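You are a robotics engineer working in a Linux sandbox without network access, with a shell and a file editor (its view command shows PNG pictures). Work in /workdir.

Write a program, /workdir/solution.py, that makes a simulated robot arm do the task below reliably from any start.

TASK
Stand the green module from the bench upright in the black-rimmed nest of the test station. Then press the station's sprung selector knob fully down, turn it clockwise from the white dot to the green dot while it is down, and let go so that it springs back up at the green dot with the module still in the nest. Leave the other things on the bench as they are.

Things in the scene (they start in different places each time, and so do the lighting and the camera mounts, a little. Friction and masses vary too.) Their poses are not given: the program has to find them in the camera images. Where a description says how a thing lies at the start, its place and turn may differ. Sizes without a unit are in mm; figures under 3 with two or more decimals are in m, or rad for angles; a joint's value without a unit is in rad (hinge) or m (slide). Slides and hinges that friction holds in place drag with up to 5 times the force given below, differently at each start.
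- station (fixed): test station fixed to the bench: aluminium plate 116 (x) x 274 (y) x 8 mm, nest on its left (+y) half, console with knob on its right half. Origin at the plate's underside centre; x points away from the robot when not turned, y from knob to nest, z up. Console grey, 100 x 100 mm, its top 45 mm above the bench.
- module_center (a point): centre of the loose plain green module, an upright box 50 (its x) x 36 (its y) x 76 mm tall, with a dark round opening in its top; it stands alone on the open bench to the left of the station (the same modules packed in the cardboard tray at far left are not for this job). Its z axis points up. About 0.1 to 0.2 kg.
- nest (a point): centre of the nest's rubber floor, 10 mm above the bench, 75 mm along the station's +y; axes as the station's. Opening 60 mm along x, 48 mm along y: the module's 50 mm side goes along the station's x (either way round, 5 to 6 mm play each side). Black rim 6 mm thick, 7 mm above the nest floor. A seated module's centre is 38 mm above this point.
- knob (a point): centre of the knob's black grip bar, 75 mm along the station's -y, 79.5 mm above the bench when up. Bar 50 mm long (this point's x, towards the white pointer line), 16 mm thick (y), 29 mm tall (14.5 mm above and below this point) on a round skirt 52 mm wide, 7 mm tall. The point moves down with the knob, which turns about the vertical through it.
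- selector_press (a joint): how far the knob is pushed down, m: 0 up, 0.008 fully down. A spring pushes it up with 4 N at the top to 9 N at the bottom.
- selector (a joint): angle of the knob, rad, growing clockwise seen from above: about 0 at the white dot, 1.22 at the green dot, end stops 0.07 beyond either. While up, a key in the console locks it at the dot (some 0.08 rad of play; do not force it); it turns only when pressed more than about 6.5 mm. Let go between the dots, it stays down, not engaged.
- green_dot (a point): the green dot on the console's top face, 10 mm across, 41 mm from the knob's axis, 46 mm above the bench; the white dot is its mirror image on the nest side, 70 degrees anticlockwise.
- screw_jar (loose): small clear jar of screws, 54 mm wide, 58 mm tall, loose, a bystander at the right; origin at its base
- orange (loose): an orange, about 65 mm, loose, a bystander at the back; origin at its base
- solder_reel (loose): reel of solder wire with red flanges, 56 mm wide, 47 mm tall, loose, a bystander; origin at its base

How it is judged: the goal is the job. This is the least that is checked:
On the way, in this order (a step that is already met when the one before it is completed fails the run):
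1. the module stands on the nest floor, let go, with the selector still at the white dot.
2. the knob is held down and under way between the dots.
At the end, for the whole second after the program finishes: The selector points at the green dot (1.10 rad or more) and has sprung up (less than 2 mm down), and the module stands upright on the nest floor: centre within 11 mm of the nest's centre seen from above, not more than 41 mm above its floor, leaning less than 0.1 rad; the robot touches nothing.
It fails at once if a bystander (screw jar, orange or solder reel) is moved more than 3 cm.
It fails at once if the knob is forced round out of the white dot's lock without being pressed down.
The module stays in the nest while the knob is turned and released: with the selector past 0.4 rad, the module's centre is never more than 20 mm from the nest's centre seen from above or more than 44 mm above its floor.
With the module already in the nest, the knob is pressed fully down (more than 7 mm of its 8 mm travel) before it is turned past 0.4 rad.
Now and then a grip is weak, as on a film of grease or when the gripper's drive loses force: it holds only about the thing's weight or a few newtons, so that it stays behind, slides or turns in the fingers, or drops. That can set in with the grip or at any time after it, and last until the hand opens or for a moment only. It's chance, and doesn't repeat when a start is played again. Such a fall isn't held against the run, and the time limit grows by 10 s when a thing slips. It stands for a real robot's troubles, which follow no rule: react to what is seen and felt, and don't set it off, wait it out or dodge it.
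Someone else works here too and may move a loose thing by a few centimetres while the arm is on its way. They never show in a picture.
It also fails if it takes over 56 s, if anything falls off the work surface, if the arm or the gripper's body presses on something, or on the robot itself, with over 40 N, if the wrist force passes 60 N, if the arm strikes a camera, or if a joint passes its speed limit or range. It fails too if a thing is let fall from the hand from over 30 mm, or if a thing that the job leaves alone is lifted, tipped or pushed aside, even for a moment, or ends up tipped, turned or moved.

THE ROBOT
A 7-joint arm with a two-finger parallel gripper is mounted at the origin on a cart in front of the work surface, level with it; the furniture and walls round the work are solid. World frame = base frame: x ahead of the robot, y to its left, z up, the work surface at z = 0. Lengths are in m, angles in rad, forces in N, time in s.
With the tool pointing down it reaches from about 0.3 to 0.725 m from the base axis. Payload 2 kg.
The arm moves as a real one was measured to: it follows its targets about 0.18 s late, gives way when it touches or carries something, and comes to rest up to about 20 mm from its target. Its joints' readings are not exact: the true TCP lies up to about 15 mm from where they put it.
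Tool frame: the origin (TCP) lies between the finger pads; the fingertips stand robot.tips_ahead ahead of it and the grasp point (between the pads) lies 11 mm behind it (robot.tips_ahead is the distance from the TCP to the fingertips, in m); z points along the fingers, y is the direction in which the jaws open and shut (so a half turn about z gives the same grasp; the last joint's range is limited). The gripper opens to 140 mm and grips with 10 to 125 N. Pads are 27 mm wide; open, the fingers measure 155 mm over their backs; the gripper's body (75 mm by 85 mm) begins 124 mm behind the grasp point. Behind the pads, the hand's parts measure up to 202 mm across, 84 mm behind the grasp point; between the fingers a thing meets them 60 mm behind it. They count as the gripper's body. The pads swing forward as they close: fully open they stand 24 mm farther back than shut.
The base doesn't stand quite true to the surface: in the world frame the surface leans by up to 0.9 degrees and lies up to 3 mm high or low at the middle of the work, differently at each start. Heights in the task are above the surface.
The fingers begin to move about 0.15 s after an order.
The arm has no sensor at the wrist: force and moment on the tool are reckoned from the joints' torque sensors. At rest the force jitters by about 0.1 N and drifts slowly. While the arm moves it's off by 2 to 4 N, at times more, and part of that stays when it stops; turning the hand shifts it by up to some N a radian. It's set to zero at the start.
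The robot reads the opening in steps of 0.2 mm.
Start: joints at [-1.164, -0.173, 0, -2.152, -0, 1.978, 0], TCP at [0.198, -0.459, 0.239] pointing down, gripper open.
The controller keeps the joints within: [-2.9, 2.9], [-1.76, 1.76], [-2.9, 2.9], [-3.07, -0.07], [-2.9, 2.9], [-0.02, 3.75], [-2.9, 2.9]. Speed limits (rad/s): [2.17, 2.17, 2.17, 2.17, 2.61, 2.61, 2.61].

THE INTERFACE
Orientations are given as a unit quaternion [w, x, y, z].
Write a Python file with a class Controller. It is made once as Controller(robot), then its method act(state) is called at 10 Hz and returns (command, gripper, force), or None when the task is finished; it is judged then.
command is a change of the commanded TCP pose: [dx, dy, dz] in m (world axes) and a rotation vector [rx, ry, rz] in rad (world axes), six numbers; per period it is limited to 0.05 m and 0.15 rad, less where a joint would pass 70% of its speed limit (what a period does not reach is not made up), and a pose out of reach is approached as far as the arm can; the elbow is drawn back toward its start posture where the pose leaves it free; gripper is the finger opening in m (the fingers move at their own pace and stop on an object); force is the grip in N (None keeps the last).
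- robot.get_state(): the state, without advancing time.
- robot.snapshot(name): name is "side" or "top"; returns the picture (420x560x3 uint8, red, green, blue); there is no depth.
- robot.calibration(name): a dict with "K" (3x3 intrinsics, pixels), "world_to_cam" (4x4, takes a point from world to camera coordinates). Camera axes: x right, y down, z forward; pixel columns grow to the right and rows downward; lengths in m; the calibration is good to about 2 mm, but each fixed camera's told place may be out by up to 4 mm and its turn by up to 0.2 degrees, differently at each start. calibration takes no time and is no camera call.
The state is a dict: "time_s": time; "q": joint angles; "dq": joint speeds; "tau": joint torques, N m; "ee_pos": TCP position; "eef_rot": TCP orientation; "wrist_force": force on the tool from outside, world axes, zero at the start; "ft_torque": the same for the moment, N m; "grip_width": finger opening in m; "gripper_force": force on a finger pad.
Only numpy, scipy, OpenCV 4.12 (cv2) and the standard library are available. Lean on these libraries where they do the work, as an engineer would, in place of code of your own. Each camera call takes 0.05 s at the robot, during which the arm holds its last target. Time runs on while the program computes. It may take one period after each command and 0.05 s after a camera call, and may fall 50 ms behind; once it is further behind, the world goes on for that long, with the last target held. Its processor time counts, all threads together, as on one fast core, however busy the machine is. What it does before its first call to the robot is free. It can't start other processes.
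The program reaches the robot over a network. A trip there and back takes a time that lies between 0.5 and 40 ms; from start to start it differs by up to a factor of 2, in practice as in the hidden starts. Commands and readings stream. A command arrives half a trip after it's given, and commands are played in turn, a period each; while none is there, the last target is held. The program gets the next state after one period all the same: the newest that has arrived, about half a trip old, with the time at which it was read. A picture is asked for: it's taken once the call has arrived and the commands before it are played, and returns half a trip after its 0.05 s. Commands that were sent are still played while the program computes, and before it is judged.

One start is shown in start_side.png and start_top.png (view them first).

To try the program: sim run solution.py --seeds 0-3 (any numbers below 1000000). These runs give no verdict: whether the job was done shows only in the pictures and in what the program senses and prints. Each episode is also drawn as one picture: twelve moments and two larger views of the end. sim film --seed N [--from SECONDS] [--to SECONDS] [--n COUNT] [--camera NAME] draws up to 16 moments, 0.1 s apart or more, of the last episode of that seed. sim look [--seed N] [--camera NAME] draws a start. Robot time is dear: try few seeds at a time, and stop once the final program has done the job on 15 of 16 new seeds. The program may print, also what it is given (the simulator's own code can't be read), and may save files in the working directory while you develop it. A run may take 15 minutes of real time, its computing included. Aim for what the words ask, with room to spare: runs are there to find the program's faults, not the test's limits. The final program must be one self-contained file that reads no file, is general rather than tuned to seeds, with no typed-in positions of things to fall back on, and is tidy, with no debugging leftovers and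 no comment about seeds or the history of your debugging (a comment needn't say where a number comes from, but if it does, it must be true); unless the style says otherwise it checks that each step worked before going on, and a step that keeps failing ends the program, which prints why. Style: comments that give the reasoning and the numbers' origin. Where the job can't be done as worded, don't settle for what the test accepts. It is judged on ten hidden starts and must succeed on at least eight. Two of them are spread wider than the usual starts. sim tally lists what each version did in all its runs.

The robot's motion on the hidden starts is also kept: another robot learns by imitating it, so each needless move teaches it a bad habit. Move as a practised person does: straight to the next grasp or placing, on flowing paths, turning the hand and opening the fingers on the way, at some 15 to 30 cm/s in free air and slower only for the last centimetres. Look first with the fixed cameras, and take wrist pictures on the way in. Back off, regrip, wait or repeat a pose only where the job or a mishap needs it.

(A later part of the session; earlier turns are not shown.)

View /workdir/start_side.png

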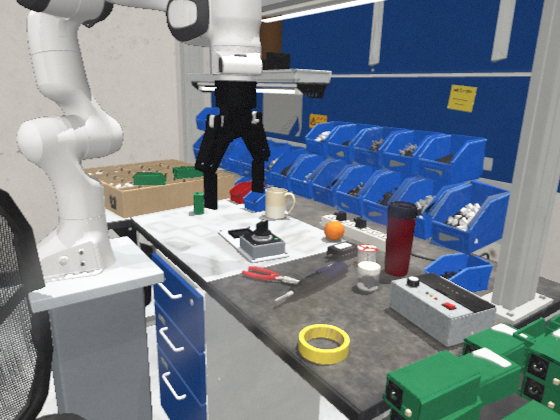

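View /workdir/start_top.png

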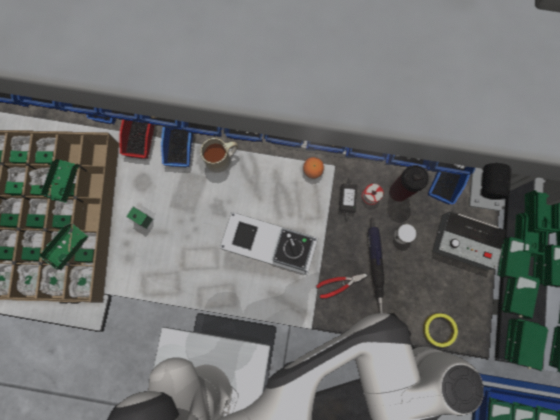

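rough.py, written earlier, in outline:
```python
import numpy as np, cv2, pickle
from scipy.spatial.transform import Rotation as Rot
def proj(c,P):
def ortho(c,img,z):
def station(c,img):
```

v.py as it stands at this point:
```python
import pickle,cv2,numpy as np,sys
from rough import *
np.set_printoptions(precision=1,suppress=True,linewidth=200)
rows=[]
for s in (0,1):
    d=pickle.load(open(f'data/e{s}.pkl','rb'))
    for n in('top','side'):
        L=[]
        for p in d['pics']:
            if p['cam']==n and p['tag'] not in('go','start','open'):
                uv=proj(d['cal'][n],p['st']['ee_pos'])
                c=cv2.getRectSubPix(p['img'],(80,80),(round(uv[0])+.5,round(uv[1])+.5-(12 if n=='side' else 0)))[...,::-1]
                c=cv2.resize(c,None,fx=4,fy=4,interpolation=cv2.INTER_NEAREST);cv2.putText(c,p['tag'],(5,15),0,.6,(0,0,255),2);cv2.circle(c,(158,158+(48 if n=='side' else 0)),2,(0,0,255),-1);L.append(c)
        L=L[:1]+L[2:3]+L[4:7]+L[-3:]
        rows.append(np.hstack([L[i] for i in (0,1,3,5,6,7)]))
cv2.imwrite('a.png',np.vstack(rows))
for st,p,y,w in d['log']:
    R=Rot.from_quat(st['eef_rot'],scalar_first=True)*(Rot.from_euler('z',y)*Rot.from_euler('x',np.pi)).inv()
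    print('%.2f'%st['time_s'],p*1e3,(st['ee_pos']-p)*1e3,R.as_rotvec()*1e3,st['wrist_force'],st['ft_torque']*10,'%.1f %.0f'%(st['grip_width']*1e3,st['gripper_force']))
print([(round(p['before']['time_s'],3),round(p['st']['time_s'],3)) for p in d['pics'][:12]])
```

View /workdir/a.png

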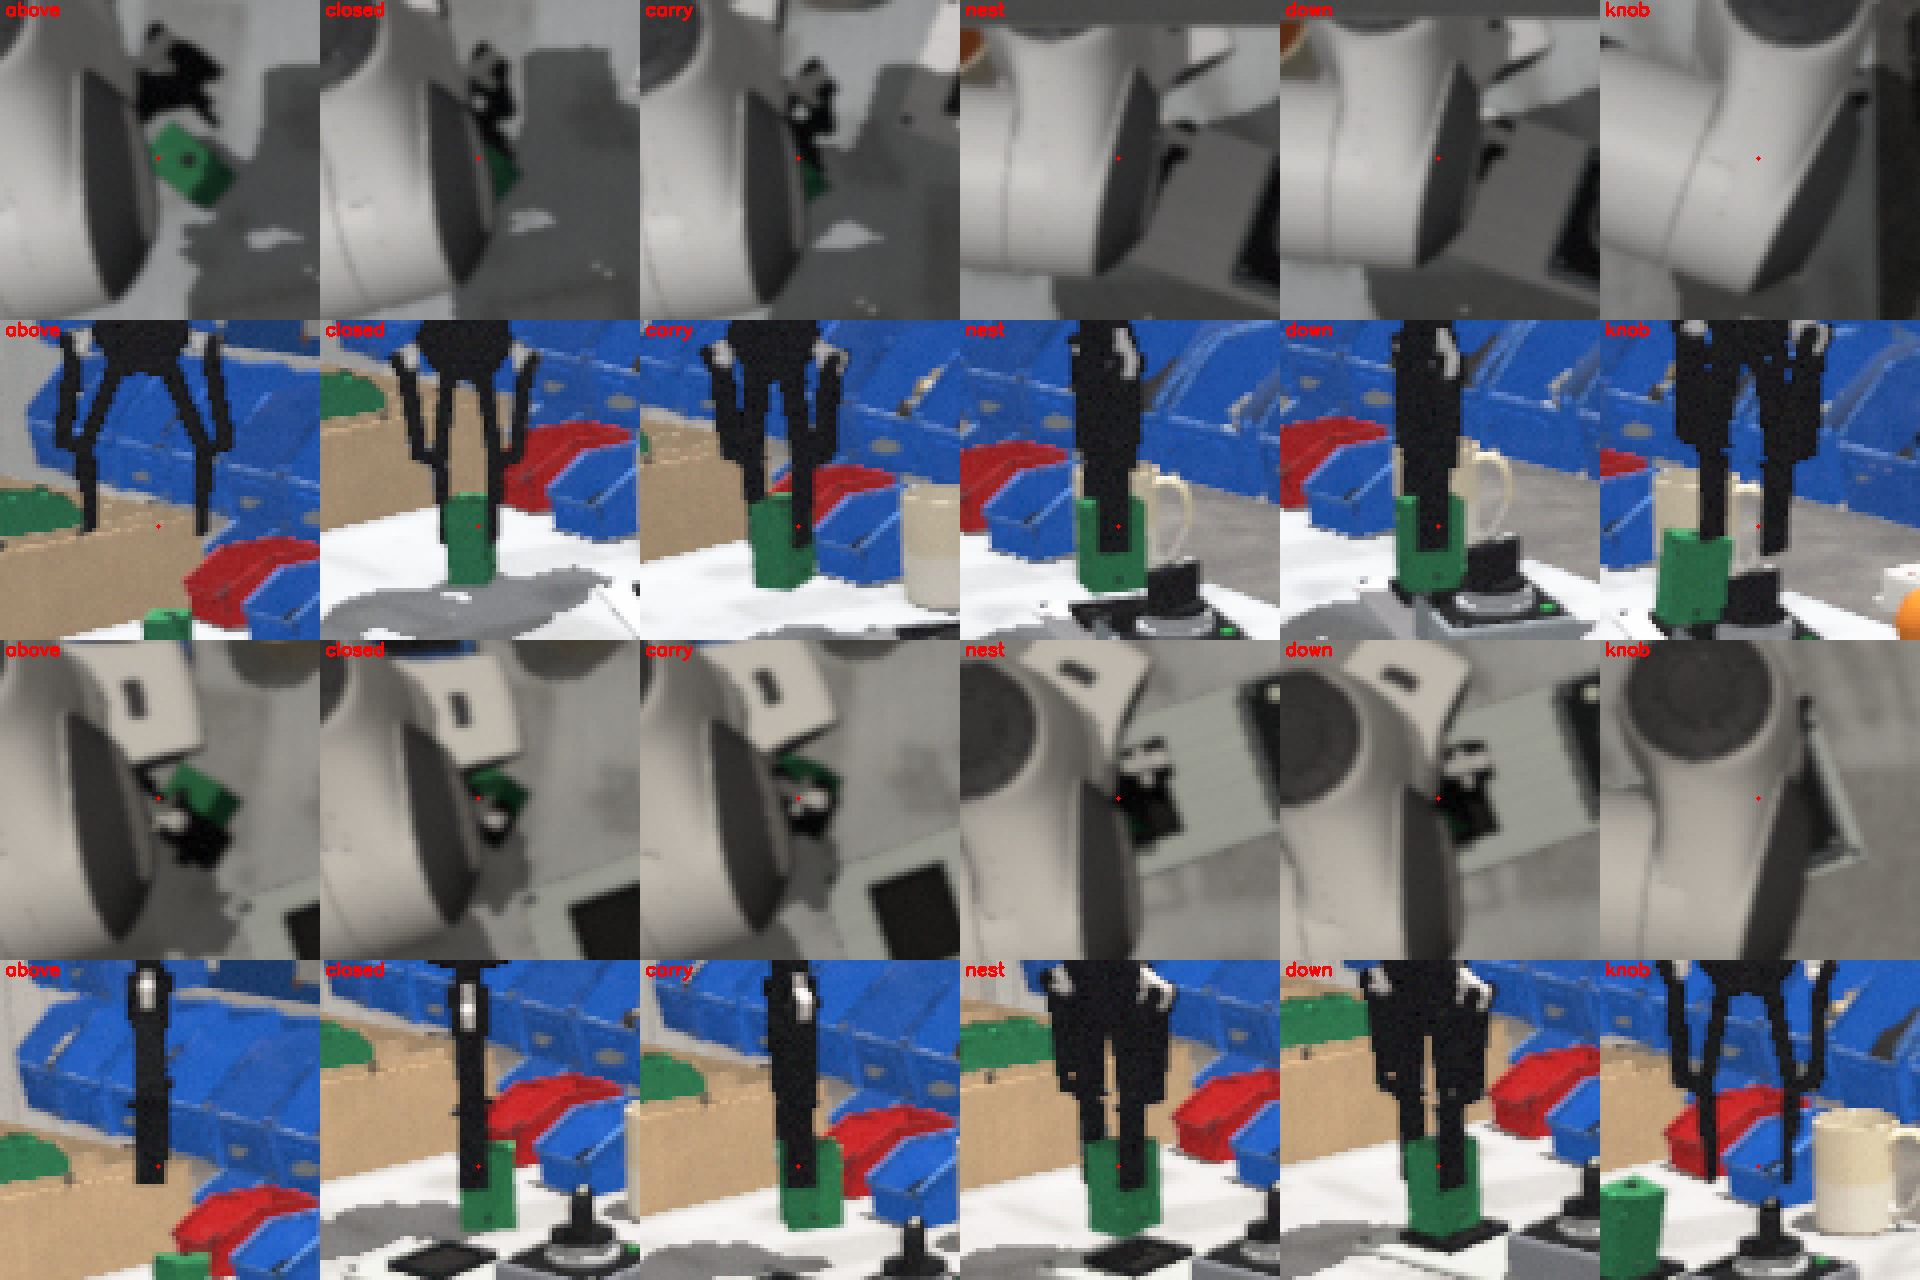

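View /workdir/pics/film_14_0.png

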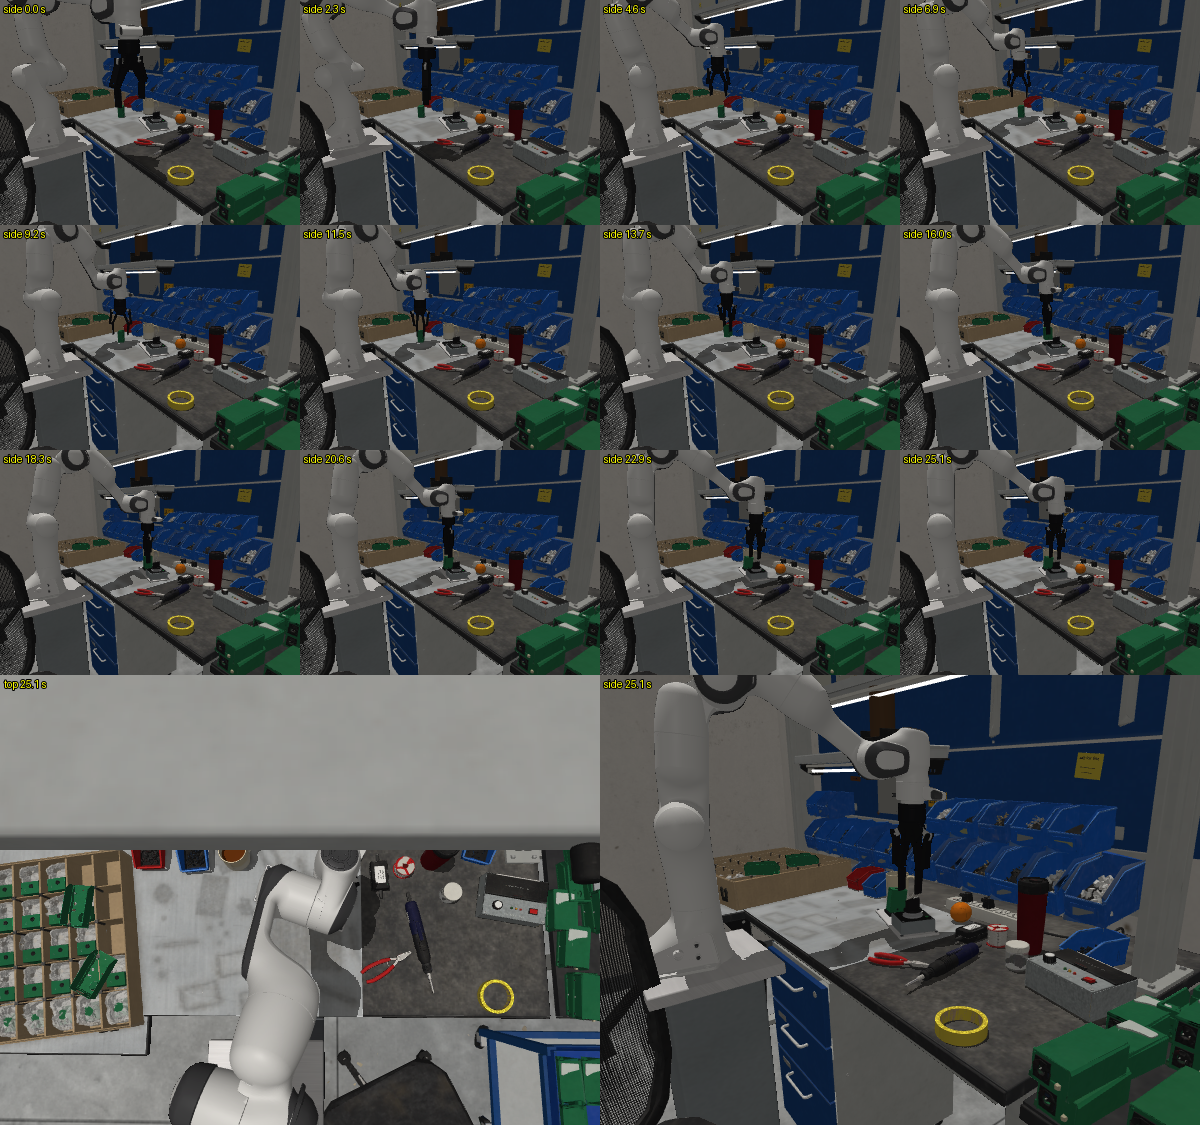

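```bash
cd /workdir; cat > kin.py <<'E'
import numpy as np
DH=[(0,.333,0),(0,0,-1),(0,.316,1),(.0825,0,1),(-.0825,.384,-1),(0,0,1),(.088,0,1)]
def frames(q):
    T=np.eye(4);out=[]
    for (a,d,s),t in zip(DH,q):
        c=1-abs(s);ct,st=np.cos(t),np.sin(t)
        T=T@np.array([[ct,-st,0,a],[st*c,ct*c,-s,-s*d],[st*s,ct*s,c,c*d],[0,0,0,1]]);out.append(T)
    return np.array(out)
E
cat > v.py <<'E'
from rough import *
from kin import *
np.set_printoptions(precision=4,suppress=True,linewidth=200)
rows=[]
for s in (0,1):
    d=pickle.load(open(f'data/e{s}.pkl','rb'))
    for k in (0,100):
        st=d['log'][k][0];T=frames(st['q'])[-1];print(T[:3,:3].T@(st['ee_pos']-T[:3,3]),(Rot.from_matrix(T[:3,:3]).inv()*Rot.from_quat(st['eef_rot'],scalar_first=True)).as_rotvec())
    for n in('top','side'):
        L=[]
        for p in d['pics']:
            if p['cam']==n:
                T=frames(p['st']['q'])[-1]
                uv=proj(d['cal'][n],p['st']['ee_pos'] if n=='side' else T[:3,3]-.08*T[:3,2])
                c=cv2.getRectSubPix(p['img'],(80,80),(round(uv[0])+.5,round(uv[1])+.5))[...,::-1]
                c=cv2.resize(c,None,fx=3,fy=3,interpolation=cv2.INTER_NEAREST);cv2.circle(c,(118,118),2,(0,0,255),-1);L.append(c)
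        rows.append(np.hstack([L[i] for i in (0,2,3,4,5,6,7,11)]))
cv2.imwrite('a.png',np.vstack(rows))
E
python3 v.py
```

View /workdir/a.png

```text
[-0.     -0.      0.3429] [ 0.  0. -0.]
[ 0.     -0.      0.3429] [0. 0. 0.]
[ 0.     -0.      0.3429] [ 0.  0. -0.]
[-0.     -0.      0.3429] [ 0. -0. -0.]
```

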